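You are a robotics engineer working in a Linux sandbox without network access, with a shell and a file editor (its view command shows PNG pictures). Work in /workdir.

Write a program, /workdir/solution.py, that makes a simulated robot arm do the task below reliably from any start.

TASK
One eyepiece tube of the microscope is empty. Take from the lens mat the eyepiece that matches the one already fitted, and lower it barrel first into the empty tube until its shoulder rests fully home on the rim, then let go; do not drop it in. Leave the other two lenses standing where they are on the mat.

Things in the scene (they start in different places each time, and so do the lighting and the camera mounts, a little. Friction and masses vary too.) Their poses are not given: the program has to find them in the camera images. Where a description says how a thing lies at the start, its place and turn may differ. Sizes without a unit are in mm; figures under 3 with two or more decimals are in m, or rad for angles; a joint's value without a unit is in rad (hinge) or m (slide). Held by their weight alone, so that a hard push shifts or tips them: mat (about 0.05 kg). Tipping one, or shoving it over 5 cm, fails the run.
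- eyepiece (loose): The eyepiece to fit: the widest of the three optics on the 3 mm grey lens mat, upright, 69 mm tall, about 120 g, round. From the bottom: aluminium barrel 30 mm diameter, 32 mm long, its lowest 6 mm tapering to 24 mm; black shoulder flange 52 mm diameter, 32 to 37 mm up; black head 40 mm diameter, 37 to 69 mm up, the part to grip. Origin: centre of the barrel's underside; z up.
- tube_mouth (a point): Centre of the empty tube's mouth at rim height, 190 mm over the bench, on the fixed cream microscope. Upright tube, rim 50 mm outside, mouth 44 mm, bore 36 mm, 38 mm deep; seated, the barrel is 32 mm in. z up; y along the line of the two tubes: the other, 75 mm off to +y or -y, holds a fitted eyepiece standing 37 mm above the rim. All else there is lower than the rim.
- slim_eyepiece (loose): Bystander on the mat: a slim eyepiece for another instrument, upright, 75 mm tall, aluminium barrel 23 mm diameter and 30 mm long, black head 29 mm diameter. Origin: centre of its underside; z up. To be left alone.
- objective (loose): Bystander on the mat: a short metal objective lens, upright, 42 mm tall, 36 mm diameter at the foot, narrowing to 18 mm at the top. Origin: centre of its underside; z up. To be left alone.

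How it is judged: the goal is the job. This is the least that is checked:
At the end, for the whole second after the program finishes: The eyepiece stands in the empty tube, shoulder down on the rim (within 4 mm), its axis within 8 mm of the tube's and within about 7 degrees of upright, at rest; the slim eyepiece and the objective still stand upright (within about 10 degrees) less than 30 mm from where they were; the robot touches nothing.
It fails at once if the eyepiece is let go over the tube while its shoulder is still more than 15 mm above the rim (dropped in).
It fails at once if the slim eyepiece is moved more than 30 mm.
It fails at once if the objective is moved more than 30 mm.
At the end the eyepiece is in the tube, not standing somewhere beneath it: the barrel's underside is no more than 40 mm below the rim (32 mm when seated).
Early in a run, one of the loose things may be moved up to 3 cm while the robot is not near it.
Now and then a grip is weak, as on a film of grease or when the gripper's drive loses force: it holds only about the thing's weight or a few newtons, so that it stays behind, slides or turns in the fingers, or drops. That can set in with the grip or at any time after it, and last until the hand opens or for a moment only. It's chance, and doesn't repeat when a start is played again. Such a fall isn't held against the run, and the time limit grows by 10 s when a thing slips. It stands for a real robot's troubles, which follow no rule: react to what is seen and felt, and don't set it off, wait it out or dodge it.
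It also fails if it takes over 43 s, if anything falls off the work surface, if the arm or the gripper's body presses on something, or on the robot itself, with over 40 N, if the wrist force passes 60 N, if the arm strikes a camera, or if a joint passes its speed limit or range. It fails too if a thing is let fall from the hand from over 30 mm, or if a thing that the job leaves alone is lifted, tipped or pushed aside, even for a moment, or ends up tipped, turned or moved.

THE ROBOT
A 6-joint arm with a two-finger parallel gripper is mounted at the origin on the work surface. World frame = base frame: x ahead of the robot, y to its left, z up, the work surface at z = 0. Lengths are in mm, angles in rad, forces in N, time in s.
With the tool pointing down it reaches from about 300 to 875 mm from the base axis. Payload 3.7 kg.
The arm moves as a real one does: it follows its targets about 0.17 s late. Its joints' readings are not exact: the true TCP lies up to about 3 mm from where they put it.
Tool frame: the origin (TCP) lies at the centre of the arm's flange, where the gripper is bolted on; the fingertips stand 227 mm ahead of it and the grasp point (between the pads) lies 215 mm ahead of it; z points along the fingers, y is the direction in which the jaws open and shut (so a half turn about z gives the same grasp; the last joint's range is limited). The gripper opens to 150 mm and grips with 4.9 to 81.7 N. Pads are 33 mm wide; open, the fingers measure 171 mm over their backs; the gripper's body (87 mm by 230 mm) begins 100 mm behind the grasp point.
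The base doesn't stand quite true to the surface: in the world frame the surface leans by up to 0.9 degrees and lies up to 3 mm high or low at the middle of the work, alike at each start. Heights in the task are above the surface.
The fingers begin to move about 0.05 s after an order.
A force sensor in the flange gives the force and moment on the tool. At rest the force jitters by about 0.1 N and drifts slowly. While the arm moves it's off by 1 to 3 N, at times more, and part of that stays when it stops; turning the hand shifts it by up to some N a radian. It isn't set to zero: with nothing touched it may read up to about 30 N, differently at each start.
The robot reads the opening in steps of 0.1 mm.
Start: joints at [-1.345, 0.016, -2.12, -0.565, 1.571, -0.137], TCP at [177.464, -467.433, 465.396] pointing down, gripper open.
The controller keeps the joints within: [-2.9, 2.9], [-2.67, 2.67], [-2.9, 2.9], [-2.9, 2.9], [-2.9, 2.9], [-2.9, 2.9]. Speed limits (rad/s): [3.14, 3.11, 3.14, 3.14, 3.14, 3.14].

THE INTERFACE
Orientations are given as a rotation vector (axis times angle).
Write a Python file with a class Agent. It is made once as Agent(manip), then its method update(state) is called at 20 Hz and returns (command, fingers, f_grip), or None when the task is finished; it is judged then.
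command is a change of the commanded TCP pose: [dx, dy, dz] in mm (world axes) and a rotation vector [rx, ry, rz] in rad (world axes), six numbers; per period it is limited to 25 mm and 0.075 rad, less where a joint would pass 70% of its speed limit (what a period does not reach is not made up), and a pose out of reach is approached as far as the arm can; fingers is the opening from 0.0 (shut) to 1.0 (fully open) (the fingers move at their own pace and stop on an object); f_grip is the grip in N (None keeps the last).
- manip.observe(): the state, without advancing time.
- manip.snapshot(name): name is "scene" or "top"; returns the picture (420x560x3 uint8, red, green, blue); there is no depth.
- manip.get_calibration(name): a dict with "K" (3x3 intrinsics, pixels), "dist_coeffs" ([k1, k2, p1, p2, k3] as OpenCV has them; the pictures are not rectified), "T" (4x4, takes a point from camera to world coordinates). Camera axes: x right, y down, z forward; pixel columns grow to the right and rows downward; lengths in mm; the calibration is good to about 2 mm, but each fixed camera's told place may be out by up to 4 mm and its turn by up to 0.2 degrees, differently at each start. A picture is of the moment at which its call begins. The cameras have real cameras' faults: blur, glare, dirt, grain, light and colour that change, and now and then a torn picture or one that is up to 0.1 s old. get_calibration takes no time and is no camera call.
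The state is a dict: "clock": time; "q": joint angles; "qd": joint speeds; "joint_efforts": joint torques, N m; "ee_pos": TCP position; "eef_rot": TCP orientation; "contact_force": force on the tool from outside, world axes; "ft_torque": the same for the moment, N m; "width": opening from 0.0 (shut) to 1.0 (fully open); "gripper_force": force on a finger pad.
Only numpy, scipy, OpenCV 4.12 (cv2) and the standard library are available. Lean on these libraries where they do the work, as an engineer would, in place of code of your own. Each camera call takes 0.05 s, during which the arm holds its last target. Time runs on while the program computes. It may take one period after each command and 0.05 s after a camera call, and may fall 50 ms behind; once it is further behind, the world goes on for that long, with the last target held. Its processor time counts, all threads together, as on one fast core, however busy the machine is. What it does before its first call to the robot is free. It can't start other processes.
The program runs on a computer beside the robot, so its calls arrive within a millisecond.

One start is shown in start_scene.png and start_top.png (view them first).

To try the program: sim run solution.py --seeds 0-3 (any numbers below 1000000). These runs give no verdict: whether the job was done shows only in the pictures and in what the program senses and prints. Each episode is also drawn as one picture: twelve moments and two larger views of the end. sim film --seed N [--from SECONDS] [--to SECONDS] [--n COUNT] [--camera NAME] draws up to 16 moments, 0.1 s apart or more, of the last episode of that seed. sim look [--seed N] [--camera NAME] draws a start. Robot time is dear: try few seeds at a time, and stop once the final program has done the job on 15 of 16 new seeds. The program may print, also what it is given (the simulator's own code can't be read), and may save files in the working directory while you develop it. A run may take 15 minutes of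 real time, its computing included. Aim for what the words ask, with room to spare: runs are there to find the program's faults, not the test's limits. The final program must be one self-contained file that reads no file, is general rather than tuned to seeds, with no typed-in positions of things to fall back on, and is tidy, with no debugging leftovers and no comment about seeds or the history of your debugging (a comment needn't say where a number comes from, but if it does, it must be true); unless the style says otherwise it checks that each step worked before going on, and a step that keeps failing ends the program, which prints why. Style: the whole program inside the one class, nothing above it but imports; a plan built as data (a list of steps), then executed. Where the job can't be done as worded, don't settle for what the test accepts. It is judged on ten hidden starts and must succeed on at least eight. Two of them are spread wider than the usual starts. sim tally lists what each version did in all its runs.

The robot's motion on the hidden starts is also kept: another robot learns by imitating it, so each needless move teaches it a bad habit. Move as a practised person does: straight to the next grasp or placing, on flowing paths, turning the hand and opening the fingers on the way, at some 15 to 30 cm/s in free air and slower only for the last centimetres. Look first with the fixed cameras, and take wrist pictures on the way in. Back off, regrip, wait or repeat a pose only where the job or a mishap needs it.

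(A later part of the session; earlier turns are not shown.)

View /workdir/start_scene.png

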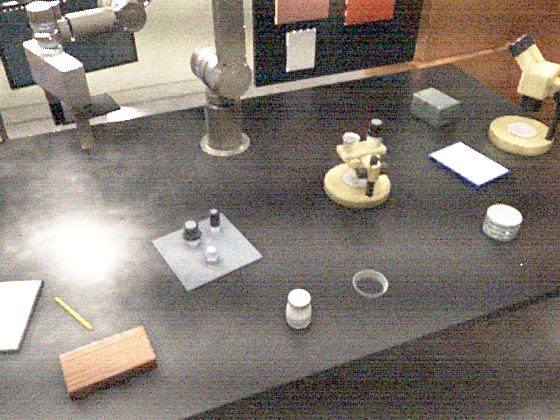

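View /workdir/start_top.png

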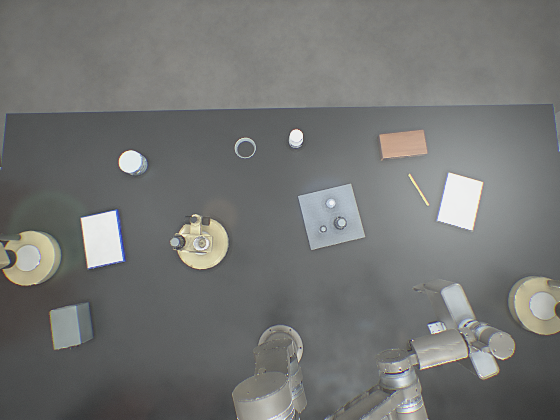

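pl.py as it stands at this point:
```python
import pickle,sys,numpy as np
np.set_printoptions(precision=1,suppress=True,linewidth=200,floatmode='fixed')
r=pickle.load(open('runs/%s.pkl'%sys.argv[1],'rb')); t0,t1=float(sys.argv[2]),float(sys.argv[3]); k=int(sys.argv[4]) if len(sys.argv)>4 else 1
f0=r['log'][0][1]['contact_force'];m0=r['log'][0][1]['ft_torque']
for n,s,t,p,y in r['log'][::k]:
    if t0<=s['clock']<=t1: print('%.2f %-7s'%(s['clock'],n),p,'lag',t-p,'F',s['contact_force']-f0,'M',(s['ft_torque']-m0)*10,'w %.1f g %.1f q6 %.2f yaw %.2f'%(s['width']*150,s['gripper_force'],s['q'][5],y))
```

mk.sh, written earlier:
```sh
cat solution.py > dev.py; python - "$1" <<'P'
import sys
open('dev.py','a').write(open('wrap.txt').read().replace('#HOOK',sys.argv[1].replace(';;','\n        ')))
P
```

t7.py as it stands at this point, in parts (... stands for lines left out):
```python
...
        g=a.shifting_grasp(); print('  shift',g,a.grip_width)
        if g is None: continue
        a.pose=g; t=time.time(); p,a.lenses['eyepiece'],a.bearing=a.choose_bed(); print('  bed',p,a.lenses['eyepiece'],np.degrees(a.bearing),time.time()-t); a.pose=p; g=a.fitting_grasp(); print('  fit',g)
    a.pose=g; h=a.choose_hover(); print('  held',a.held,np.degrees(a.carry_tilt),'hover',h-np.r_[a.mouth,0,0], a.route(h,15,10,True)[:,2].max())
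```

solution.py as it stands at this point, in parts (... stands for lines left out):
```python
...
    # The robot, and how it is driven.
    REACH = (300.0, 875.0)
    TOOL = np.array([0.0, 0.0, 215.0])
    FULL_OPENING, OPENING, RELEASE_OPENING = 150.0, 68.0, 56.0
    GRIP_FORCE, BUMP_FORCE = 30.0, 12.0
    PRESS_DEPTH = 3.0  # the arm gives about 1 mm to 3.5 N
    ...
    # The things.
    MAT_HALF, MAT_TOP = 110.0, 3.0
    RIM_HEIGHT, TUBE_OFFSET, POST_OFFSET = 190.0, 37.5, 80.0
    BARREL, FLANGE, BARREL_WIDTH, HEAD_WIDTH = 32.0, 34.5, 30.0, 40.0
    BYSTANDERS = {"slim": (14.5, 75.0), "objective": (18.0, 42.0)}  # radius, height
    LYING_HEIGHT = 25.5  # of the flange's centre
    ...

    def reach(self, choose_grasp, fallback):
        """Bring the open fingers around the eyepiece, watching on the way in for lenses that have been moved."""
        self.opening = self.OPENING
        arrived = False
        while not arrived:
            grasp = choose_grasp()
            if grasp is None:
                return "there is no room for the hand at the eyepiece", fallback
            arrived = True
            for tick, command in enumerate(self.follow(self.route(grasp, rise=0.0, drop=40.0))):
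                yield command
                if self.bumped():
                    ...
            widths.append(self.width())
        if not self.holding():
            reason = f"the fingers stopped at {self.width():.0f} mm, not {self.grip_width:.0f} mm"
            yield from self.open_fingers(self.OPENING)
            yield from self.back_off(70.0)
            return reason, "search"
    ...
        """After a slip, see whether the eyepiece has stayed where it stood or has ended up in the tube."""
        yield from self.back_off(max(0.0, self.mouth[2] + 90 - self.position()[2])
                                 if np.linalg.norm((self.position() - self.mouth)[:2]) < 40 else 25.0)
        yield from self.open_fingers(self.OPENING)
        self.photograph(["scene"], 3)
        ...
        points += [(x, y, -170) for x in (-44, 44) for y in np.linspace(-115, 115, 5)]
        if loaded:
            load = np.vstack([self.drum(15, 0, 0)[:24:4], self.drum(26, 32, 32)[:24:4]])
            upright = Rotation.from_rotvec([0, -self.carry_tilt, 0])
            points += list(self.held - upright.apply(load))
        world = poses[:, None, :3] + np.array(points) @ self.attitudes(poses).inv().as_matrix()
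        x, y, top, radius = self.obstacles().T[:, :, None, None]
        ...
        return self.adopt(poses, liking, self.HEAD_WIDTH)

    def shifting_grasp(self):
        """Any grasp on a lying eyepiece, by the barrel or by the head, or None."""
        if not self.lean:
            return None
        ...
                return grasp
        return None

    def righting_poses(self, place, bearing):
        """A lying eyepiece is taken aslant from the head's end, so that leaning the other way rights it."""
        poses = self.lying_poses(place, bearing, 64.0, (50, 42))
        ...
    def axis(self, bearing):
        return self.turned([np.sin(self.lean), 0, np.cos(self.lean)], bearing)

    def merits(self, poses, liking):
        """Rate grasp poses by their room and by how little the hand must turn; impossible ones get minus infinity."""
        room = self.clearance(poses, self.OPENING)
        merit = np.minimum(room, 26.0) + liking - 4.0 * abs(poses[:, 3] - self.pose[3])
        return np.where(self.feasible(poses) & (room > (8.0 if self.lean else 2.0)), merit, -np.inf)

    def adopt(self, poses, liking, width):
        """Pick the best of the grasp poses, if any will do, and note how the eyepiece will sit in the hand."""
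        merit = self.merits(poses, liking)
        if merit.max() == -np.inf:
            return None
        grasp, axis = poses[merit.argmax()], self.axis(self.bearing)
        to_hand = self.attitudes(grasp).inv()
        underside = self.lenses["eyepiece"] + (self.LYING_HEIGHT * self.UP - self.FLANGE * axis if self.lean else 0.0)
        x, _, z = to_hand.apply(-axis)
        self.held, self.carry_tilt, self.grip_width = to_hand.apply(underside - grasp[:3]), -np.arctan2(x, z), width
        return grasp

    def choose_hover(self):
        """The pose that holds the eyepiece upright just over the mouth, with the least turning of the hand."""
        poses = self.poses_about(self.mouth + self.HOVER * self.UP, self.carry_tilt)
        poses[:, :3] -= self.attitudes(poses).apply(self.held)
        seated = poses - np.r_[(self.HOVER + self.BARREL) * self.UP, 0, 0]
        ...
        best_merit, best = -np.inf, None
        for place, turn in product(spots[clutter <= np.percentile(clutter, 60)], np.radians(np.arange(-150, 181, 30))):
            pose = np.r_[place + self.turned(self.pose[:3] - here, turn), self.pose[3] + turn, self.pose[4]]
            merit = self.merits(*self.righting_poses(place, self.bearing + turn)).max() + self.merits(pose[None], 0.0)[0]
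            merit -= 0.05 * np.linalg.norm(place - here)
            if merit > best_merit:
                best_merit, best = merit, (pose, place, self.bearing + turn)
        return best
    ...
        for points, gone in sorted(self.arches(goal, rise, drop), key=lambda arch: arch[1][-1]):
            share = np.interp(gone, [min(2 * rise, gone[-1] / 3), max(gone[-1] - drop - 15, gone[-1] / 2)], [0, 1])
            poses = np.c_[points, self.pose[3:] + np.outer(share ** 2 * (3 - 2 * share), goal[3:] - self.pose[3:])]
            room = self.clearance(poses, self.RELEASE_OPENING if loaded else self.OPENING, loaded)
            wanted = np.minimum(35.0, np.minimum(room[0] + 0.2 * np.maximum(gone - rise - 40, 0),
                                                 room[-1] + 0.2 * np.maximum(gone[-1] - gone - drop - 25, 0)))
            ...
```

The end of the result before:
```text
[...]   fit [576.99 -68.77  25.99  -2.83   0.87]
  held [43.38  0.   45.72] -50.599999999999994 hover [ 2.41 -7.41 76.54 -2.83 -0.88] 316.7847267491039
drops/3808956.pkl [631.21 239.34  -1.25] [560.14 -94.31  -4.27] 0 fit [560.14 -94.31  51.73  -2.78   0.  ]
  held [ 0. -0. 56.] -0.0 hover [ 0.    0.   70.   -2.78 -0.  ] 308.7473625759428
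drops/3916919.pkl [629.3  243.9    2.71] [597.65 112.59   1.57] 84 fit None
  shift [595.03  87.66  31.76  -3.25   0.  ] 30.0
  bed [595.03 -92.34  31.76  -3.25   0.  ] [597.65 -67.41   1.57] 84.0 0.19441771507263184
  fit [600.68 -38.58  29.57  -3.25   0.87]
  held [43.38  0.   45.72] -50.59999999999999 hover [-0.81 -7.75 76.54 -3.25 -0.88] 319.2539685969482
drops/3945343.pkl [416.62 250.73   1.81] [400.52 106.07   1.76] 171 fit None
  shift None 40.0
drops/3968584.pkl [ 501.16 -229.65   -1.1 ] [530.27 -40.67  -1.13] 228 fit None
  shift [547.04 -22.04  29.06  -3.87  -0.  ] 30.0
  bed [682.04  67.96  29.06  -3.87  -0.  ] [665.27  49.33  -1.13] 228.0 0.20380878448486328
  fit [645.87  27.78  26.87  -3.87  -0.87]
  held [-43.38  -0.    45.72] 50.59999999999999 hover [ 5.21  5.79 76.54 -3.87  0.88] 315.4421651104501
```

```bash
cd /workdir; cat > ed.py <<'E'
s=open('solution.py').read()
def rep(a,b):
    global s
    assert a in s,a
    s=s.replace(a,b)
def between(a,b,new):
    global s
    i=s.index(a); j=s.index(b,i); s=s[:i]+new+s[j:]
def save(): open('solution.py','w').write(s)
E
python - <<'E'
import ed; from ed import *
between('        """Any grasp on a lying','    def righting_poses','''        """Any grasp on a lying eyepiece, by the barrel, by the head or end to end, or None."""
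        if not self.lean:
            return None
        across = partial(self.lying_poses, self.lenses["eyepiece"], self.bearing)
        for poses, width in ((across(9.0, (0, -20, 20)), self.BARREL_WIDTH),
                             (across(self.FLANGE, (0,)) + (0, 0, 0, np.pi / 2, 0), self.LENGTH),
                             (across(60.0, (0, -20, 20)), self.HEAD_WIDTH)):
            grasp = self.adopt(poses, -10.0 * abs(poses[:, 4]), width)
            if grasp is not None:
                return grasp
        return None

''')
rep("BARREL, FLANGE, BARREL_WIDTH, HEAD_WIDTH = 32.0, 34.5, 30.0, 40.0","BARREL, FLANGE, LENGTH, BARREL_WIDTH, HEAD_WIDTH = 32.0, 34.5, 69.0, 30.0, 40.0")
rep("FULL_OPENING, OPENING, RELEASE_OPENING = 150.0, 68.0, 56.0","FULL_OPENING, RELEASE_OPENING, SLACK = 150.0, 56.0, 28.0")
rep("        self.opening = self.OPENING\n","")
rep("            arrived = True\n","            arrived, self.opening = True, self.grip_width + self.SLACK\n")
rep("open_fingers(self.OPENING)","open_fingers(self.grip_width + self.SLACK)")
rep("def merits(self, poses, liking):","def merits(self, poses, liking, width):")
rep("self.clearance(poses, self.OPENING)","self.clearance(poses, width + self.SLACK)")
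rep("self.merits(poses, liking)","self.merits(poses, liking, width)")
rep('''            merit = self.merits(*self.righting_poses(place, self.bearing + turn)).max() + self.merits(pose[None], 0.0)[0]
            merit -= 0.05 * np.linalg.norm(place - here)
''','''            merit = (self.merits(*self.righting_poses(place, self.bearing + turn), self.HEAD_WIDTH).max()
                     + self.merits(pose[None], 0.0, self.grip_width)[0] - 0.05 * np.linalg.norm(place - here))
''')
rep("self.RELEASE_OPENING if loaded else self.OPENING","self.grip_width + self.SLACK * (0.5 if loaded else 1.0)")
rep('''        x, _, z = to_hand.apply(-axis)
        self.held, self.carry_tilt, self.grip_width = to_hand.apply(underside - grasp[:3]), -np.arctan2(x, z), width
''','''        self.held, self.held_axis, self.grip_width = to_hand.apply(underside - grasp[:3]), to_hand.apply(axis), width
''')
rep('''        poses = self.poses_about(self.mouth + self.HOVER * self.UP, self.carry_tilt)''','''        poses = self.poses_about(self.mouth + self.HOVER * self.UP, np.arctan2(self.held_axis[0], -self.held_axis[2]))''')
rep('''            upright = Rotation.from_rotvec([0, -self.carry_tilt, 0])
            points += list(self.held - upright.apply(load))''','''            points += list(self.held + Rotation.align_vectors(self.held_axis, self.UP)[0].apply(load))''')
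save()
E
sed -i 's/np.degrees(a.carry_tilt)/a.held_axis/' t7.py; python t7.py | sed -n '/^$/,$p'; sh mk.sh "if n=='search': print('    found',s.lenses['eyepiece'].round(1),np.degrees([s.lean,s.bearing]))"; sed 's/DROPAT/(10+s.key%30)/' drop.txt >> dev.py; sim run dev.py --seeds 13,14,16
```

```text

drops/3682561.pkl [ 467.69 -320.27   -2.26] [475.45 137.29   3.84] 0 fit [475.45 137.29  59.84  -2.29   0.  ]
  held [ 0. -0. 56.] [ 0.  0. -1.] hover [ 0.    0.   70.   -2.29  0.  ] 307.73939760362657
drops/3726070.pkl [585.6  205.33   0.24] [540.95 -51.35  -2.01] 108 fit None
  shift [548.7  -75.18  28.18  -2.83   0.  ] 30.0
  bed [ 593.7  -120.18   28.18   -2.83    0.  ] [585.95 -96.35  -2.01] 108.00000000000001 0.21732425689697266
  fit [576.99 -68.77  25.99  -2.83   0.87]
  held [43.38  0.   45.72] [-0.77  0.   -0.63] hover [ 2.41 -7.41 76.54 -2.83 -0.88] 316.7847267491039
drops/3808956.pkl [631.21 239.34  -1.25] [560.14 -94.31  -4.27] 0 fit [560.14 -94.31  51.73  -2.78   0.  ]
  held [ 0. -0. 56.] [ 0.  0. -1.] hover [ 0.    0.   70.   -2.78  0.  ] 308.7473625759428
drops/3916919.pkl [629.3  243.9    2.71] [597.65 112.59   1.57] 84 fit None
  shift [595.03  87.66  31.76  -3.25   0.  ] 30.0
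  bed [595.03 -92.34  31.76  -3.25   0.  ] [597.65 -67.41   1.57] 84.0 0.18436431884765625
  fit [600.68 -38.58  29.57  -3.25   0.87]
  held [43.38  0.   45.72] [-0.77 -0.   -0.63] hover [-0.81 -7.75 76.54 -3.25 -0.88] 319.2539685969482
drops/3945343.pkl [416.62 250.73   1.81] [400.52 106.07   1.76] 171 fit None
  shift [400.52 106.07  29.76  -3.3    0.  ] 69.0
  bed [355.52  16.07  29.76  -1.73   0.  ] [355.52  16.07   1.76] 261.0 0.15447998046875
  fit [350.98 -12.57  29.76  -3.3   -0.87]
  held [-43.38   0.    45.72] [ 0.77  0.   -0.63] hover [ 1.22  7.7  76.54 -3.3   0.88] 318.3504337879112
drops/3968584.pkl [ 501.16 -229.65   -1.1 ] [530.27 -40.67  -1.13] 228 fit None
  shift [547.04 -22.04  29.06  -3.87  -0.  ] 30.0
  bed [682.04  67.96  29.06  -3.87  -0.  ] [665.27  49.33  -1.13] 228.0 0.19179272651672363
  fit [645.87  27.78  26.87  -3.87  -0.87]
  held [-43.38  -0.    45.72] [ 0.77  0.   -0.63] hover [ 5.21  5.79 76.54 -3.87  0.88] 315.4421651104501
seed 13: ran (29.29 s, 1.09 s of it while the program computed)
  peaks (forces smoothed over 0.04 s; joint_speed as a share of its limit): {'wrist_N': 14.92, 'joint_speed': 0.42}
  printed:
      look 0.00-0.05 [ 177.4 -467.3  250.1] w 150.0
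    key 3945343 mouth [410.7 213.7 191.8] {'eyepiece': [591.0, -68.7, 4.0], 'slim': [621.5, -148.5, 3.0], 'objective': [506.0, -152.5, 3.0]}
      reach 0.05-4.13 [590.9 -68.1  62.7] w 68.0
      grip 4.13-4.48 [591.6 -68.5  61.2] w 39.4
    DROP [523.42936881  37.11732746 202.69394217]
      carry 4.48-5.78 [504.9  67.8 237.4] w 45.6
    At 'carry': the eyepiece slipped out of the fingers; going on with 'glance'.
       fit ('scene', -32.0, 8) 0.03 [-8.   6.5  0. ]
      glance 5.78-6.73 [504.8  67.4 262.3] w 62.8
    At 'glance': the eyepiece has fallen; going on with 'search'.
       fit ('top', -32.0, 8) 0.09 [-7.5  8.   0. ]
       fit ('scene', -32.0, 8) 0.01 [-8.  -7.5  0. ]
      search 6.73-10.08 [ 178.2 -466.4  250.5] w 68.0
        found [411.2 109.2   2. ] [100.6 162. ]
      reach 10.08-10.08 [ 178.2 -466.4  250.5] w 68.0
    At 'reach': there is no room for the hand at the eyepiece; going on with 'reach in'.
      reach in 10.08-14.38 [410.5 109.4  32.5] w 97.0
      pick out 14.38-14.68 [411.6 109.3  31.3] w 72.1
      lay down 14.68-18.34 [412.5 -26.   76.6] w 97.0
      reach 18.34-20.94 [401.7 -53.3  33.4] w 68.0
      grip 20.94-21.29 [402.5 -53.8  30.7] w 39.3
      carry 21.29-24.59 [411.4 219.9 278.8] w 39.3
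      insert 24.59-26.79 [414.  223.1 222.4] w 39.3
       fit ('scene', -32.0, 8) 0.67 [2.5 1.  0. ]
      release 26.79-27.84 [412.8 223.5 291.5] w 56.0
    The eyepiece is seated in the tube.
seed 14: ran (21.05 s, 1.0 s of it while the program computed)
  peaks (forces smoothed over 0.04 s; joint_speed as a share of its limit): {'wrist_N': 9.19, 'joint_speed': 0.27}
  printed:
      look 0.00-0.05 [ 177.4 -467.3  250.1] w 150.0
    key 3916919 mouth [639.  207.7 192.7] {'eyepiece': [461.3, -327.6, 1.5], 'slim': [537.5, -297.5, 3.0], 'objective': [475.5, -218.5, 3.0]}
      reach 0.05-3.30 [ 461.6 -326.7   60.3] w 68.0
      grip 3.30-3.65 [ 462.2 -327.6   58.8] w 39.4
    DROP [565.64747077 -15.21350947 273.41723654]
      carry 3.65-5.75 [580.9  28.3 293.4] w 45.6
    At 'carry': the eyepiece slipped out of the fingers; going on with 'glance'.
       fit ('scene', -32.0, 8) 0.05 [-5.   4.5  0. ]
      glance 5.75-6.70 [581.   27.8 318.4] w 62.8
    At 'glance': the eyepiece has fallen; going on with 'search'.
       fit ('top', -32.0, 8) 0.25 [7.5 2.  0. ]
       fit ('scene', -32.0, 8) 0.06 [-8.   3.5  0. ]
      search 6.70-10.10 [ 178.4 -466.4  250.7] w 68.0
        found [5.858e+02 5.310e+01 1.000e-01] [0. 0.]
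      reach 10.10-14.65 [585.5  53.8  59.1] w 68.0
      grip 14.65-15.00 [586.3  53.4  57.4] w 39.4
      carry 15.00-16.90 [638.  206.1 270.2] w 39.4
      insert 16.90-18.55 [640.8 207.9 217. ] w 39.4
       fit ('scene', -32.0, 8) 0.57 [ 1.  -1.5  0. ]
      release 18.55-19.60 [639.9 207.7 286.2] w 56.0
    The eyepiece is seated in the tube.
seed 16: ran (24.64 s, 1.19 s of it while the program computed)
  peaks (forces smoothed over 0.04 s; joint_speed as a share of its limit): {'wrist_N': 13.54, 'joint_speed': 0.46}
  printed:
      look 0.00-0.05 [ 177.4 -467.3  250.1] w 150.0
    key 3726070 mouth [581.7 168.  190.2] {'eyepiece': [554.5, -267.3, 0.2], 'slim': [482.5, -380.0, 3.0], 'objective': [456.5, -272.0, 3.0]}
      reach 0.05-3.69 [ 554.7 -266.4   58.4] w 68.0
      grip 3.69-4.04 [ 555.2 -267.4   57.4] w 39.4
    DROP [ 561.17690498 -166.57768194  160.94656427]
      carry 4.04-5.19 [ 564.3 -124.4  187.2] w 45.6
    At 'carry': the eyepiece slipped out of the fingers; going on with 'glance'.
       fit ('scene', -32.0, 8) 0.03 [-8.  7.  0.]
      glance 5.19-6.14 [ 564.  -124.9  212.1] w 62.8
    At 'glance': the eyepiece has fallen; going on with 'search'.
       fit ('top', -32.0, 8) 0.19 [ 8. -4.  0.]
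       fit ('scene', -32.0, 8) 0.03 [-8.  8.  0.]
      search 6.14-9.09 [ 178.4 -466.6  250.5] w 68.0
        found [540.9 -51.3  -2. ] [100.6 108. ]
      reach 9.09-9.09 [ 178.4 -466.6  250.5] w 68.0
    At 'reach': there is no room for the hand at the eyepiece; going on with 'reach in'.
      reach in 9.09-13.07 [548.5 -74.5  31.1] w 58.0
      pick out 13.07-13.42 [549.2 -75.   29.3] w 29.5
      lay down 13.42-15.74 [ 594.7 -120.8   75.1] w 58.0
      reach 15.74-17.54 [576.6 -69.   28.7] w 68.0
      grip 17.54-17.89 [577.2 -68.9  27.2] w 39.3
      carry 17.89-20.64 [583.2 159.7 278.9] w 39.3
      insert 20.64-22.14 [585.7 161.2 224.1] w 39.3
       fit ('scene', -32.0, 8) 0.61 [2.  0.5 0. ]
      release 22.14-23.19 [584.6 160.5 292.7] w 56.0
    The eyepiece is seated in the tube.
seed 13 drawn, picture: /workdir/pics/film_45_13.png
seed 14 drawn, picture: /workdir/pics/film_45_14.png
seed 16 drawn, picture: /workdir/pics/film_45_16.png
3 run
```

View /workdir/pics/film_45_13.png

```bash
cd /workdir; python pl.py 3945343 24.4 27.2 2; python -c "
import pickle,numpy as np
for k in(3945343,3726070):
    q=np.array([l[1]['q'] for l in pickle.load(open('runs/%d.pkl'%k,'rb'))['log']]); print(q.min(0).round(2),q.max(0).round(2))"; cat solution.py
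```

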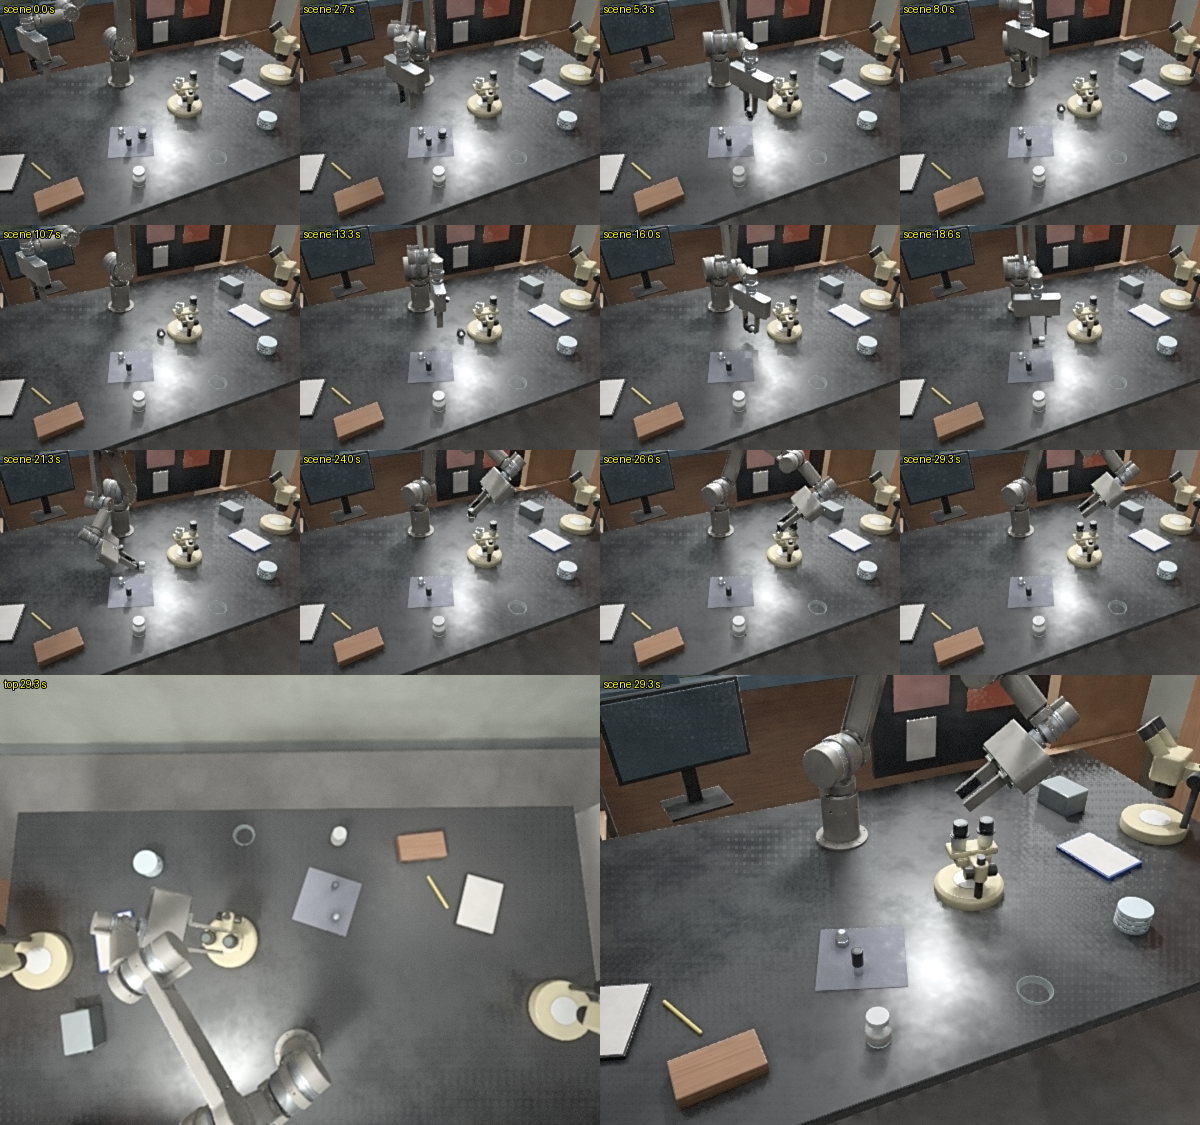

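```text
24.49 carry   [411.7 219.8 289.0] lag [  0.4   1.6 -19.8] F [ 1.1  2.8 -2.4] M [13.8 -2.2  1.5] w 39.3 g 29.9 q6 2.60 yaw -3.32
24.59 insert  [411.4 219.9 278.8] lag [  0.7   1.4 -12.5] F [ 0.5  3.2 -4.1] M [14.0 -2.0  1.4] w 39.3 g 29.9 q6 2.61 yaw -3.32
24.69 insert  [411.4 220.2 272.2] lag [ 0.7  1.2 -9.9] F [ 1.4  2.7 -3.9] M [13.9 -2.0  1.3] w 39.3 g 29.9 q6 2.61 yaw -3.32
24.79 insert  [412.0 220.8 268.0] lag [ 0.1  0.6 -9.6] F [ 1.3  3.3 -3.2] M [13.6 -2.1  1.5] w 39.3 g 29.9 q6 2.61 yaw -3.32
24.89 insert  [412.2 221.1 263.9] lag [-0.1  0.3 -9.6] F [ 1.4  3.3 -2.6] M [13.6 -1.8  1.5] w 39.3 g 29.9 q6 2.61 yaw -3.32
24.99 insert  [412.1 221.2 259.6] lag [-0.0  0.2 -9.3] F [ 0.9  4.1 -2.3] M [13.7 -1.9  1.4] w 39.3 g 29.9 q6 2.61 yaw -3.32
25.09 insert  [412.1 221.2 255.5] lag [ 0.0  0.1 -9.1] F [ 1.4  3.5 -3.2] M [13.5 -2.1  1.3] w 39.3 g 29.9 q6 2.61 yaw -3.32
25.19 insert  [412.1 221.3 251.3] lag [ 0.0  0.1 -9.0] F [ 1.4  2.6 -1.9] M [13.6 -2.2  1.5] w 39.3 g 29.9 q6 2.61 yaw -3.32
25.29 insert  [412.1 221.3 247.3] lag [ 0.0  0.1 -9.0] F [ 1.9  3.8 -1.7] M [13.0 -1.9  1.1] w 39.3 g 29.9 q6 2.61 yaw -3.32
25.39 insert  [412.3 221.6 243.5] lag [-0.2 -0.2 -9.1] F [ 0.9  5.5 -1.6] M [16.1 -0.9 -0.2] w 39.3 g 30.0 q6 2.61 yaw -3.32
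25.49 insert  [412.4 221.9 239.6] lag [-0.3  0.0 -9.3] F [1.3 7.3 0.2] M [17.8 -1.0 -0.5] w 39.3 g 30.0 q6 2.61 yaw -3.32
25.59 insert  [412.1 221.9 235.4] lag [-0.0  0.5 -8.1] F [ 1.6  6.7 -2.3] M [20.3 -2.2  0.3] w 39.3 g 30.0 q6 2.61 yaw -3.32
25.69 insert  [412.1 222.0 231.4] lag [ 0.1  0.7 -6.1] F [ 1.9  6.8 -2.7] M [20.2 -2.6  0.8] w 39.3 g 30.0 q6 2.61 yaw -3.32
25.79 insert  [412.1 222.2 228.4] lag [ 0.2  0.9 -5.0] F [ 1.8  6.6 -1.9] M [19.6 -2.8  0.9] w 39.3 g 30.0 q6 2.61 yaw -3.32
25.89 insert  [412.2 222.6 226.2] lag [ 0.1  1.0 -4.8] F [ 1.9  6.4 -2.1] M [18.5 -2.5  1.0] w 39.3 g 30.0 q6 2.61 yaw -3.32
25.99 insert  [412.8 222.6 224.9] lag [-0.5  1.0 -3.0] F [0.7 3.4 8.5] M [-5.5  2.3  0.5] w 39.3 g 30.0 q6 2.61 yaw -3.32
26.09 insert  [413.4 223.0 224.3] lag [-1.1  0.6 -3.0] F [1.2 3.0 8.6] M [-6.6  1.8  1.4] w 39.3 g 30.0 q6 2.61 yaw -3.32
26.19 insert  [413.6 223.1 224.0] lag [-1.3  0.5 -3.0] F [1.0 3.0 9.5] M [-8.3  2.6  1.2] w 39.3 g 30.0 q6 2.61 yaw -3.32
26.29 insert  [413.8 223.2 223.7] lag [-1.4  0.4 -3.0] F [ 1.2  2.6 10.7] M [-10.4   2.6   1.3] w 39.3 g 30.0 q6 2.61 yaw -3.32
26.39 insert  [413.8 223.2 223.4] lag [-1.5  0.4 -3.0] F [ 1.9  2.7 10.3] M [-9.6  0.8  2.7] w 39.3 g 30.0 q6 2.61 yaw -3.32
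26.49 insert  [413.9 223.2 223.1] lag [-1.6  0.5 -3.0] F [ 1.8  2.6 11.6] M [-12.0   2.5   1.5] w 39.3 g 30.0 q6 2.61 yaw -3.32
26.59 insert  [413.9 223.1 222.8] lag [-1.6  0.5 -3.0] F [ 2.5  2.4 10.4] M [-10.0   0.1   3.5] w 39.3 g 30.0 q6 2.61 yaw -3.32
26.69 insert  [414.0 223.1 222.6] lag [-1.6  0.5 -3.0] F [ 1.0  2.0 12.1] M [-14.1   2.8   1.6] w 39.3 g 30.0 q6 2.61 yaw -3.32
26.79 release [414.0 223.1 222.4] lag [-1.7  0.5  0.0] F [ 0.3  1.3 13.7] M [-17.2   3.8   1.1] w 39.3 g 30.0 q6 2.61 yaw -3.32
26.89 release [414.0 223.0 222.4] lag [-1.6  0.6  0.1] F [-0.2  1.7 13.2] M [-16.3   4.4   0.3] w 39.3 g 30.0 q6 2.61 yaw -3.32
26.99 release [412.5 223.1 221.7] lag [0.0 0.0 0.0] F [ 1.4  3.1 -1.1] M [11.3 -1.6  1.5] w 50.1 g 0.0 q6 2.61 yaw -3.32
27.09 release [412.1 222.9 221.8] lag [0.3 0.2 4.4] F [ 1.4  3.4 -1.3] M [11.4 -1.6  1.4] w 55.3 g 0.0 q6 2.61 yaw -3.32
27.19 release [412.0 222.8 222.3] lag [ 0.5  0.3 14.4] F [ 1.5  3.7 -1.8] M [11.8 -1.9  1.3] w 55.9 g 0.0 q6 2.61 yaw -3.32
[-1.34 -0.31 -2.67 -1.69  1.01 -0.14] [ 0.65  0.6  -1.44  0.53  2.32  2.61]
[-1.34 -0.08 -2.38 -1.96  0.72 -0.14] [ 0.11  1.08 -1.48  0.23  2.33  1.28]
from collections import deque
from functools import partial
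from itertools import product
from operator import itemgetter

import cv2
import numpy as np
from scipy.interpolate import BSpline
from scipy.ndimage import maximum_filter
from scipy.spatial.transform import Rotation


class Agent:
    """Fits the wide eyepiece into the microscope's empty tube.

    Things are found by matching the edges of small solid models to both fixed cameras. The hand travels on
    smooth arches around them, and the barrel is led into the tube by the wrist force.

    A pose is (x, y, z, yaw, tilt): the grasp point, the heading of the jaws and the hand's lean about them.
    Units are mm, rad, N and s.
    """

    CAMERAS = ("top", "scene")
    PERIOD = 0.05
    UP = np.array([0.0, 0.0, 1.0])
    TRIES = 4

    # The robot, and how it is driven.
    REACH = (300.0, 875.0)
    TOOL = np.array([0.0, 0.0, 215.0])
    FULL_OPENING, RELEASE_OPENING, SLACK = 150.0, 56.0, 28.0
    GRIP_FORCE, BUMP_FORCE = 30.0, 12.0
    PRESS_DEPTH = 3.0  # the arm gives about 1 mm to 3.5 N
    GRIP_HEIGHT, HOVER = 56.0, 14.0
    SPEED, ENTRY_SPEED, SEAT_SPEED = 280.0, 40.0, 20.0
    ACCELERATION, TURN_RATE = 600.0, 1.0

    # The things.
    MAT_HALF, MAT_TOP = 110.0, 3.0
    RIM_HEIGHT, TUBE_OFFSET, POST_OFFSET = 190.0, 37.5, 80.0
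    BARREL, FLANGE, LENGTH, BARREL_WIDTH, HEAD_WIDTH = 32.0, 34.5, 69.0, 30.0, 40.0
    BYSTANDERS = {"slim": (14.5, 75.0), "objective": (18.0, 42.0)}  # radius, height
    LYING_HEIGHT = 25.5  # of the flange's centre
    LYING = (np.radians(100.6), np.radians(66.4))  # the axis' lean when resting on flange and head, or flange and barrel

    def __init__(self, manip):
        cv2.setNumThreads(1)
        self.manip = manip
        self.calibration = {camera: manip.get_calibration(camera) for camera in self.CAMERAS}
        self.grey, self.edges = {}, {}
        self.state = None
        self.forces = deque(maxlen=8)
        self.opening = self.FULL_OPENING
        self.speed = 0.0
        self.lean, self.bearing = 0.0, 0.0
        self.plan = [
            # name, action, the step that follows when it has worked
            ("look", self.look, "reach"),
            ("reach", partial(self.reach, self.fitting_grasp, "reach in"), "grip"),
            ("grip", self.grip, "carry"),
            ("carry", self.carry, "insert"),
            ("insert", self.insert, "release"),
            ("release", self.release, "done"),
            # only after a mishap
            ("glance", self.glance, "reach"),
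            ("search", self.search, "reach"),
            ("reach in", partial(self.reach, self.shifting_grasp, None), "pick out"),
            ("pick out", self.grip, "lay down"),
            ("lay down", self.lay_down, "reach"),
        ]
        self.commands = self.execute()

    def update(self, state):
        starting = self.state is None
        self.state = state
        self.forces.append(state["contact_force"])
        if starting:
            self.attitude = Rotation.from_rotvec(state["eef_rot"])
            self.pose = np.r_[self.position(), self.azimuth(self.attitude.apply([0, 1, 0])), 0.0]
            self.home = self.pose.copy()
            self.wrist_zero = state["q"][5] + self.pose[3] - self.azimuth(self.pose)
        return next(self.commands, None)

    def execute(self):
        """Run the plan. A step yields commands, and returns None or (what is amiss, the step to go on from)."""
        steps = {name: (action, following) for name, action, following in self.plan}
        failures = dict.fromkeys(steps, 0)
        name = self.plan[0][0]
        while name != "done":
            action, following = steps[name]
            trouble = yield from action()
            if trouble:
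                reason, following = trouble
                failures[name] += 1
                if following is None or failures[name] >= self.TRIES:
                    print(f"Giving up at '{name}': {reason}.")
                    return
                print(f"At '{name}': {reason}; going on with '{following}'.")
            name = following
        print("The eyepiece is seated in the tube.")

    # ---- steps

    def look(self):
        yield self.command(self.pose)
        self.photograph(self.CAMERAS, 4)
        self.first_edges = dict(self.edges)
        if not self.find_microscope():
            return "the microscope is not to be seen", "look"
        if not self.find_lenses():
            return "the eyepiece is not to be seen on the mat", "look"

    def reach(self, choose_grasp, fallback):
        """Bring the open fingers around the eyepiece, watching on the way in for lenses that have been moved."""
        arrived = False
        while not arrived:
            grasp = choose_grasp()
            if grasp is None:
                return "there is no room for the hand at the eyepiece", fallback
            arrived, self.opening = True, self.grip_width + self.SLACK
            for tick, command in enumerate(self.follow(self.route(grasp, rise=0.0, drop=40.0))):
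                yield command
                if self.bumped():
                    yield from self.back_off(70.0)
                    return "the hand bumped into something", "search"
                gap = np.linalg.norm(self.position() - grasp[:3])
                if not self.lean and 90 < gap < 260 and tick % 4 == 3 and self.track_lenses():
                    arrived, self.speed = False, self.speed / 3
                    break
        yield from self.settle(4.0)

    def grip(self):
        self.opening = 0.0
        widths = []
        while len(widths) < 4 or (np.ptp(widths[-2:]) > 0.3 and len(widths) < 30):
            yield self.command(self.pose)
            widths.append(self.width())
        if not self.holding():
            reason = f"the fingers stopped at {self.width():.0f} mm, not {self.grip_width:.0f} mm"
            yield from self.open_fingers(self.grip_width + self.SLACK)
            yield from self.back_off(70.0)
            return reason, "search"

    def carry(self):
        path = self.route(self.choose_hover(), rise=15.0, drop=10.0, loaded=True)
        for command in self.follow(path, self.ENTRY_SPEED):
            yield command
            if not self.holding():
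                return "the eyepiece slipped out of the fingers", "glance"
            if self.bumped():
                yield from self.back_off(30.0)
                return "the eyepiece bumped into something", "carry"

    def insert(self):
        """Lower the barrel, giving way to side forces, until it will go no deeper."""
        seat = self.mouth[2] - self.BARREL - self.attitude.apply(self.held)[2]
        tare = np.median(self.forces, axis=0)
        heights = deque(maxlen=12)
        for _ in range(160):
            if not self.holding():
                return "the eyepiece slipped out of the fingers", "glance"
            force, height = self.forces[-1] - tare, self.position()[2]
            pose = self.pose.copy()
            pressing, deep = force[2] > 3.5, height < seat + 10
            side = np.linalg.norm(force[:2])
            if side > 2.0 and not (pressing and deep):
                pose[:2] += force[:2] / side * min(0.8, 0.2 * (side - 1.5))
            if pressing:
                heights.append(height)
                pose[2] = height - self.PRESS_DEPTH
            else:
                heights.clear()
                pose[2] -= self.PERIOD * (self.ENTRY_SPEED if height > seat + 14 else self.SEAT_SPEED)
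            patience = 4 if deep else heights.maxlen
            if len(heights) >= patience and heights[-patience] - height < 0.3:
                break
            if height < seat - 25:
                return "the eyepiece met nothing where the tube should be", None
            yield self.command(pose)
        if pressing and deep:
            return None
        # Stopped high: either it has slid down in the fingers and is home, or it stands on the rim.
        self.photograph(["scene"], 3)
        seated, _ = self.fit_at_tube("scene", -self.BARREL, 8)
        perched, miss = self.fit_at_tube("scene", 0.0, 18)
        if seated > perched:
            return None
        yield from self.back_off(12.0)
        miss *= min(1.0, 10.0 / max(np.linalg.norm(miss), 1.0))
        yield from self.follow(self.line(self.pose[:3] - miss))
        yield from self.settle(1.5)
        return "the barrel stopped on the rim", "insert"

    def release(self):
        yield self.command(np.r_[self.pose[:2], self.position()[2], self.pose[3:]])
        yield from self.open_fingers(self.RELEASE_OPENING)
        yield from self.back_off(75.0)
        self.photograph(["scene"], 3)
        if not self.seen_seated(["scene"]):
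            return "the eyepiece is not to be seen in the tube", "search"

    def glance(self):
        """After a slip, see whether the eyepiece has stayed where it stood or has ended up in the tube."""
        yield from self.back_off(max(0.0, self.mouth[2] + 90 - self.position()[2])
                                 if np.linalg.norm((self.position() - self.mouth)[:2]) < 40 else 25.0)
        yield from self.open_fingers(self.grip_width + self.SLACK)
        self.photograph(["scene"], 3)
        if self.seen_seated(["scene"]):
            return "the eyepiece has slid into the tube", "done"
        before, first_fit = self.sightings["eyepiece"]
        fit, place = self.match("scene", self.lens_model("eyepiece"), before, 0.0, 22, 0.5)
        if self.lean or fit < 0.75 * first_fit:
            return "the eyepiece has fallen", "search"
        self.lenses["eyepiece"] = self.lenses["eyepiece"] + place - before
        self.sightings["eyepiece"] = place, first_fit

    def search(self):
        """Take the arm out of the cameras' way and look for the eyepiece all over the bench."""
        yield from self.follow(self.route(self.home, rise=20.0, drop=0.0))
        yield from self.settle(1.5)
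        self.photograph(self.CAMERAS, 5)
        if self.seen_seated(self.CAMERAS):
            return "the eyepiece is in the tube after all", "done"
        if not self.find_fallen():
            return "the eyepiece is not to be seen within reach", "search"

    def lay_down(self):
        """Move a lying eyepiece to where it can be taken by the head."""
        choice = self.choose_bed()
        if choice is None:
            return "there is no free place to lay the eyepiece", None
        pose, place, bearing = choice
        for command in self.follow(self.route(pose, rise=15.0, drop=15.0, loaded=True)):
            yield command
            if not self.holding():
                return "the eyepiece slipped out of the fingers", "search"
        yield from self.settle(1.5)
        yield from self.open_fingers(self.grip_width + self.SLACK)
        yield from self.back_off(50.0)
        self.lenses["eyepiece"], self.bearing = place, bearing

    # ---- sensing and moving

    @staticmethod
    def azimuth(vector):
        return np.arctan2(vector[1], vector[0])

    @staticmethod
    def attitudes(poses):
        yaw, tilt = poses[..., 3], poses[..., 4]
        return Rotation.from_euler("yxz", np.stack([tilt, np.full_like(yaw, np.pi), yaw + np.pi / 2], axis=-1))

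    def position(self):
        return self.state["ee_pos"] + Rotation.from_rotvec(self.state["eef_rot"]).apply(self.TOOL)

    def width(self):
< truncated lines 287-484 >
...     room[-1] + 0.2 * np.maximum(gone[-1] - gone - drop - 25, 0)))
            margin = (room - wanted).min()
            if margin > best_margin + 1.0 or margin > -4.0:
                best_margin, best = margin, poses
            if margin > -4.0:
                break
        return best

    # ---- finding things

    def find_microscope(self):
        centre, _ = self.survey([self.drum(100, 0, 0)])
        models = {side: self.microscope_model(side) for side in (1, -1)}

        def merit(side, heading, step):
            return sum(self.match(camera, models[side], centre, heading, 20, step)[0] for camera in self.CAMERAS)

        side, heading = max(((side, heading) for side in models for heading in np.radians(np.arange(-180, 180, 10))),
                            key=lambda guess: merit(*guess, 2.5))
        heading = max(heading + np.radians(np.arange(-7, 8)), key=lambda turn: merit(side, turn, 1.25))
        if merit(side, heading, 1.25) < 0.55:
            return False
        mouth = self.turned([0, side * self.TUBE_OFFSET, self.RIM_HEIGHT], heading)
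        self.mouth_seen = {}
        for camera in self.CAMERAS:
            _, place = self.match(camera, models[side], centre, heading, 24, 1.0)
            _, place = self.match(camera, self.head_model(side), place, heading, 4, 0.25)
            self.mouth_seen[camera] = place + mouth
        self.mouth = self.triangulate([self.mouth_seen[camera] for camera in self.CAMERAS])
        self.microscope, self.heading, self.side = self.mouth - mouth, heading, side
        return True

    def find_lenses(self):
        turns = np.radians(np.arange(0, 90, 5))
        square = self.block(self.MAT_HALF, self.MAT_HALF, 0, 0)
        centre, index = self.survey([self.turned(square, turn) for turn in turns])
        self.mat, self.mat_turn = centre + self.MAT_TOP * self.UP, turns[index]
        spots = self.grid(self.mat, 165, 3.0)
        free = self.on_mat(spots)
        self.lenses, self.sightings = {}, {}
        for name in ("eyepiece", *self.BYSTANDERS):
            model = self.lens_model(name)
            fit = free * self.stereo_scores(model, self.mat, 0.0, spots)
            if name == "eyepiece" and fit.max() < 0.7:
                return False
            place = spots[fit.argmax()]
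            free &= np.linalg.norm(spots - place, axis=1) > 38
            _, above = self.match("top", model, place, 0.0, 6, 0.5)
            fit, aslant = self.match("scene", model, place, 0.0, 20, 0.5)
            self.sightings[name] = aslant, fit
            self.lenses[name] = self.triangulate((above, aslant)) if name == "eyepiece" else above
        return True

    def on_mat(self, points):
        return abs(self.turned(points - self.mat, -self.mat_turn)[..., :2]).max(axis=-1) < self.MAT_HALF

    def track_lenses(self):
        """Follow lenses that have left their places, when a second look agrees; tell whether any has."""
        for count in (1, 2):
            self.photograph(["scene"], count)
            moved = {}
            for name, (before, first_fit) in self.sightings.items():
                spots = self.grid(before, 38, 1.0)
                fit = self.scores("scene", self.lens_model(name), before, 0.0, spots)
                staying = fit[np.linalg.norm(spots - before, axis=1) < 3.5].max()
                if fit.max() > max(0.6 * first_fit, staying + 0.1) and staying < 0.8 * first_fit:
                    moved[name] = spots[fit.argmax()], fit.max()
            if not moved:
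                return False
        for name, (place, fit) in moved.items():
            self.lenses[name] = self.lenses[name] + place - self.sightings[name][0]
            self.sightings[name] = place, fit
        return True

    def fit_at_tube(self, camera, height, span):
        """How well an eyepiece is seen with its underside at this height over the mouth, and how far off centre."""
        expected = self.mouth_seen[camera] + height * self.UP
        fit, place = self.match(camera, self.lens_model("eyepiece")[1:], expected, 0.0, span, 0.5)
        return fit, place - expected

    def seen_seated(self, cameras):
        return np.mean([self.fit_at_tube(camera, -self.BARREL, 8)[0] for camera in cameras]) > 0.3

    def find_fallen(self):
        """Try every way of resting at the eyepiece's last place and wherever both pictures have changed most."""
        spots = self.bench_spots()
        change = np.prod([self.sample(camera, self.edges[camera] - self.first_edges[camera], spots + 30 * self.UP)
                          for camera in self.CAMERAS], axis=0)
        places = [self.lenses["eyepiece"]]
        for _ in range(3):
            change[np.linalg.norm(spots - places[-1], axis=1) < 55] = 0.0
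            places.append(spots[change.argmax()])

        def attempt(place, lean, bearing, span):
            place = np.r_[place[:2], self.MAT_TOP * self.on_mat(place)]
            nearby = self.grid(place, span, 3.0)
            fit = self.stereo_scores(self.resting_model(lean, bearing), place, 0.0, nearby)
            return fit.max(), nearby[fit.argmax()], lean, bearing

        ways = [(0.0, 0.0), *product(self.LYING, np.radians(np.arange(0, 360, 15)))]
        fit, place, lean, bearing = max((attempt(place, *way, 45) for place in places for way in ways), key=itemgetter(0))
        if lean:
            ways = product(self.LYING, bearing + np.radians(np.arange(-12, 13, 3)))
            fit, place, lean, bearing = max((attempt(place, *way, 15) for way in ways), key=itemgetter(0))
        if fit < 0.6:
            return False
        model = self.resting_model(lean, bearing)
        (_, above), (fit, aslant) = (self.match(camera, model, place, 0.0, span, 0.5)
                                     for camera, span in zip(self.CAMERAS, (6, 16)))
        self.lenses["eyepiece"], self.sightings["eyepiece"] = self.triangulate((above, aslant)), (aslant, fit)
        self.lean, self.bearing = lean, bearing
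        return True

    def bench_spots(self):
        spots = self.grid(np.zeros(3), self.REACH[1], 12.5)
        radius = np.linalg.norm(spots, axis=1)
        return spots[(spots[:, 0] > 150) & (radius > self.REACH[0]) & (radius < self.REACH[1])]

    def sample(self, camera, edges, points):
        """How strong the edges are around each point's place in the picture."""
        strength = cv2.GaussianBlur(np.sum(edges ** 2, axis=2), (0, 0), 5.0)
        return cv2.remap(strength, np.float32(self.project(camera, points))[None], None, cv2.INTER_LINEAR)[0]

    def triangulate(self, seen):
        """From where each camera puts a point at its nominal height, the best fit to both sight lines and that height."""
        rows, sides = [0.6 * self.UP], [0.6 * seen[0][2]]
        for camera, point, weight in zip(self.CAMERAS, seen, (1.0, 0.8)):
            sight = point - self.calibration[camera]["T"][:3, 3]
            across = weight * (np.eye(3) - np.outer(sight, sight) / (sight @ sight))
            rows.extend(across)
            sides.extend(across @ point)
        return np.linalg.lstsq(np.array(rows), np.array(sides), rcond=None)[0]

    # ---- models: lists of (corner points of a convex part, brightness or one for each camera), painted in order

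    @staticmethod
    def drum(radius, low, high, at=(0, 0)):
        turn = np.linspace(0, 2 * np.pi, 24, endpoint=False)
        ring = at + radius * np.c_[np.cos(turn), np.sin(turn)]
        return np.vstack([np.c_[ring, np.full(len(ring), z)] for z in (low, high)])

    @staticmethod
    def block(half_x, half_y, low, high):
        return np.array([(x, y, z) for x in (-half_x, half_x) for y in (-half_y, half_y) for z in (low, high)], float)

    @staticmethod
    def turned(points, angle):
        return Rotation.from_rotvec([0, 0, angle]).apply(points)

    def lens_model(self, name):
        drums = {"eyepiece": [(15, 0, 32, 0.5), (26, 32, 37, 0.0), (26, 37, 37, (0.0, 0.25)), (20, 37, 69, 0.0),
                              (19, 69, 69, (0.0, 0.5)), (16, 69, 69, (0.5, 0.7))],
                 "slim": [(11.5, 0, 30, 0.5), (14.5, 30, 74, 0.0), (10, 75, 75, 0.5)],
                 "objective": [(18, 0, 10, 0.35), (15, 10, 34, 0.5), (9, 42, 42, 1.0)]}
        return [(self.drum(*size), shade) for *size, shade in drums[name]]

    def resting_model(self, lean, bearing):
        """The eyepiece standing or lying, its origin on the bench under the flange's centre."""
        if not lean:
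            return self.lens_model("eyepiece")
        head = [(self.drum(20, 37, 69), (0.3, 0.15)), (self.drum(4.5, 39, 68, (-16, 0)), 0.75)]
        barrel = [(self.drum(15, 2, 32), (0.75, 0.4)), (self.drum(9, 2, 31, (-6, 0)), 1.0)]
        flange = [(self.drum(26, 32, 37), (0.3, 0.1))]
        head_away = np.cos(bearing - self.azimuth(self.calibration["scene"]["T"][:3, 3] - self.mat)) < 0
        tip = Rotation.from_euler("yz", [lean, bearing])
        return [(tip.apply(points - self.FLANGE * self.UP) + self.LYING_HEIGHT * self.UP, shade)
                for points, shade in (head + flange + barrel if head_away else barrel + flange + head)]

    def head_model(self, side):
        empty, fitted = (0, side * self.TUBE_OFFSET), (0, -side * self.TUBE_OFFSET)
        rim = self.RIM_HEIGHT
        parts = [(self.block(25, 64, 143, 154), 0.9),
                 (self.drum(21, 154, rim - 4, empty), 0.85), (self.drum(21, 154, rim, fitted), 0.85),
                 (self.drum(25, rim - 3, rim, empty), 1.0), (self.drum(18, rim - 4, rim - 4, empty), 0.65)]
        return parts + [(points + (*fitted, rim - self.BARREL), shade) for points, shade in self.lens_model("eyepiece")[1:]]

    def microscope_model(self, side):
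        post = (self.POST_OFFSET, 0)
        knobs = self.drum(14, -42, 42)[:, [0, 2, 1]] + (*post, 111)
        return [(self.drum(99, 0, 26), 0.9), (self.drum(10, 26, 90, post), 0.0), (knobs, 0.1),
                (self.drum(20, 90, 140, post), 0.9), (self.drum(10, 140, 158, post), 0.1)] + self.head_model(side)

    # ---- matching models to pictures

    def photograph(self, cameras, count):
        frames = [[cv2.cvtColor(self.manip.snapshot(camera), cv2.COLOR_RGB2GRAY) for camera in cameras]
                  for _ in range(count)]
        for camera, grey in zip(cameras, np.mean(frames, axis=0, dtype=np.float32)):
            self.grey[camera] = grey
            self.edges[camera] = self.edge_field(self.grey[camera])

    @staticmethod
    def gradient(grey, blur):
        grey = cv2.GaussianBlur(grey.astype(np.float32), (0, 0), blur)
        return cv2.merge([cv2.Sobel(grey, cv2.CV_32F, 1, 0), cv2.Sobel(grey, cv2.CV_32F, 0, 1)])

    def edge_field(self, grey):
        """Brightness gradients, levelled so that every clear edge counts alike and grain counts little."""
        slope = self.gradient(grey, 0.6)
        size = cv2.magnitude(*cv2.split(slope))
        return slope / (size + max(40.0, 2.5 * float(np.median(size[::4, ::4]))))[..., None]

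    def edge_pattern(self, drawing, blur):
        slope = self.gradient(drawing, blur)
        return slope / np.linalg.norm(slope, axis=2).sum()

    def project(self, camera, points):
        calibration = self.calibration[camera]
        local = (np.reshape(points, (-1, 3)) - calibration["T"][:3, 3]) @ calibration["T"][:3, :3]
        return cv2.projectPoints(local, np.zeros(3), np.zeros(3), calibration["K"], calibration["dist_coeffs"])[0][:, 0]

    def template(self, camera, model, place, turn):
        """The model's edges as the camera would see them, and the pixel of its origin among them."""
        pixels = self.project(camera, self.turned(np.vstack([points for points, _ in model] + [np.zeros(3)]), turn) + place)
        pixels -= np.floor(pixels.min(axis=0)) - 3
        width, height = np.ceil(pixels.max(axis=0)).astype(int) + 4
        canvas = np.full((4 * height, 4 * width), 100, np.uint8)
        corners = np.rint(16 * (4 * pixels + 1.5)).astype(np.int32)
        for outline, (_, shade) in zip(np.split(corners, np.cumsum([len(points) for points, _ in model])), model):
            shade = np.broadcast_to(shade, 2)[self.CAMERAS.index(camera)]
            cv2.fillConvexPoly(canvas, cv2.convexHull(outline), int(250 * shade), shift=4)
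        return self.edge_pattern(cv2.resize(canvas, (width, height), interpolation=cv2.INTER_AREA), 0.5), pixels[-1]

    def scores(self, camera, model, place, turn, spots):
        """How well the model fits the camera's last picture at each of the spots, which lie about place."""
        pattern, origin = self.template(camera, model, place, turn)
        corners = self.project(camera, spots) - origin
        low = np.floor(corners.min(axis=0)).astype(int) - 2
        size = np.ceil(corners.max(axis=0)).astype(int) + 3 - low + pattern.shape[1::-1]
        window = cv2.warpAffine(self.edges[camera], np.c_[np.eye(2), -low], tuple(size), flags=cv2.INTER_NEAREST)
        fit = cv2.matchTemplate(window, pattern, cv2.TM_CCORR)
        return cv2.remap(fit, np.float32(corners - low)[None], None, cv2.INTER_CUBIC)[0]

    def stereo_scores(self, model, place, turn, spots):
        """Both cameras' scores over a square grid of spots, allowing them to disagree by a few grid steps."""
        above, aslant = (self.scores(camera, model, place, turn, spots) for camera in self.CAMERAS)
        return above + maximum_filter(aslant.reshape(round(len(spots) ** 0.5), -1), 9).ravel()

    @staticmethod
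    def grid(centre, span, step):
        x, y = np.meshgrid(*[np.arange(-span, span + step / 2, step)] * 2)
        return centre + np.c_[x.ravel(), y.ravel(), np.zeros(x.size)]

    def match(self, camera, model, place, turn, span, step):
        spots = self.grid(place, span, step)
        fit = self.scores(camera, model, place, turn, spots)
        return fit.max(), spots[fit.argmax()]

    def survey(self, outlines):
        """Search the bench within reach for the best of some flat bright outlines: its place and index."""
        step, half = 5.0, 34
        x, y = np.meshgrid(np.arange(100, 1000, step), np.arange(-900, 900, step), indexing="ij")
        pixels = self.project("top", np.c_[x.ravel(), y.ravel(), np.full(x.size, 10.0)])
        bench = self.edge_field(cv2.remap(self.grey["top"], np.float32(pixels).reshape(*x.shape, 2), None, cv2.INTER_LINEAR))
        x, y = x[half:-half, half:-half], y[half:-half, half:-half]
        in_reach = (np.hypot(x, y) > self.REACH[0]) & (np.hypot(x, y) < self.REACH[1])
        fits = []
        for outline in outlines:
            canvas = np.zeros((2 * half + 1, 2 * half + 1), np.uint8)
            corners = np.rint(16 * (outline[:, 1::-1] / step + half)).astype(np.int32)
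            cv2.fillConvexPoly(canvas, cv2.convexHull(corners), 255, cv2.LINE_AA, 4)
            fits.append(in_reach * cv2.matchTemplate(bench, self.edge_pattern(canvas, 0.8), cv2.TM_CCORR))
        index, row, column = np.unravel_index(np.argmax(fits), np.shape(fits))
        return np.array([x[row, column], y[row, column], 0.0]), index
```

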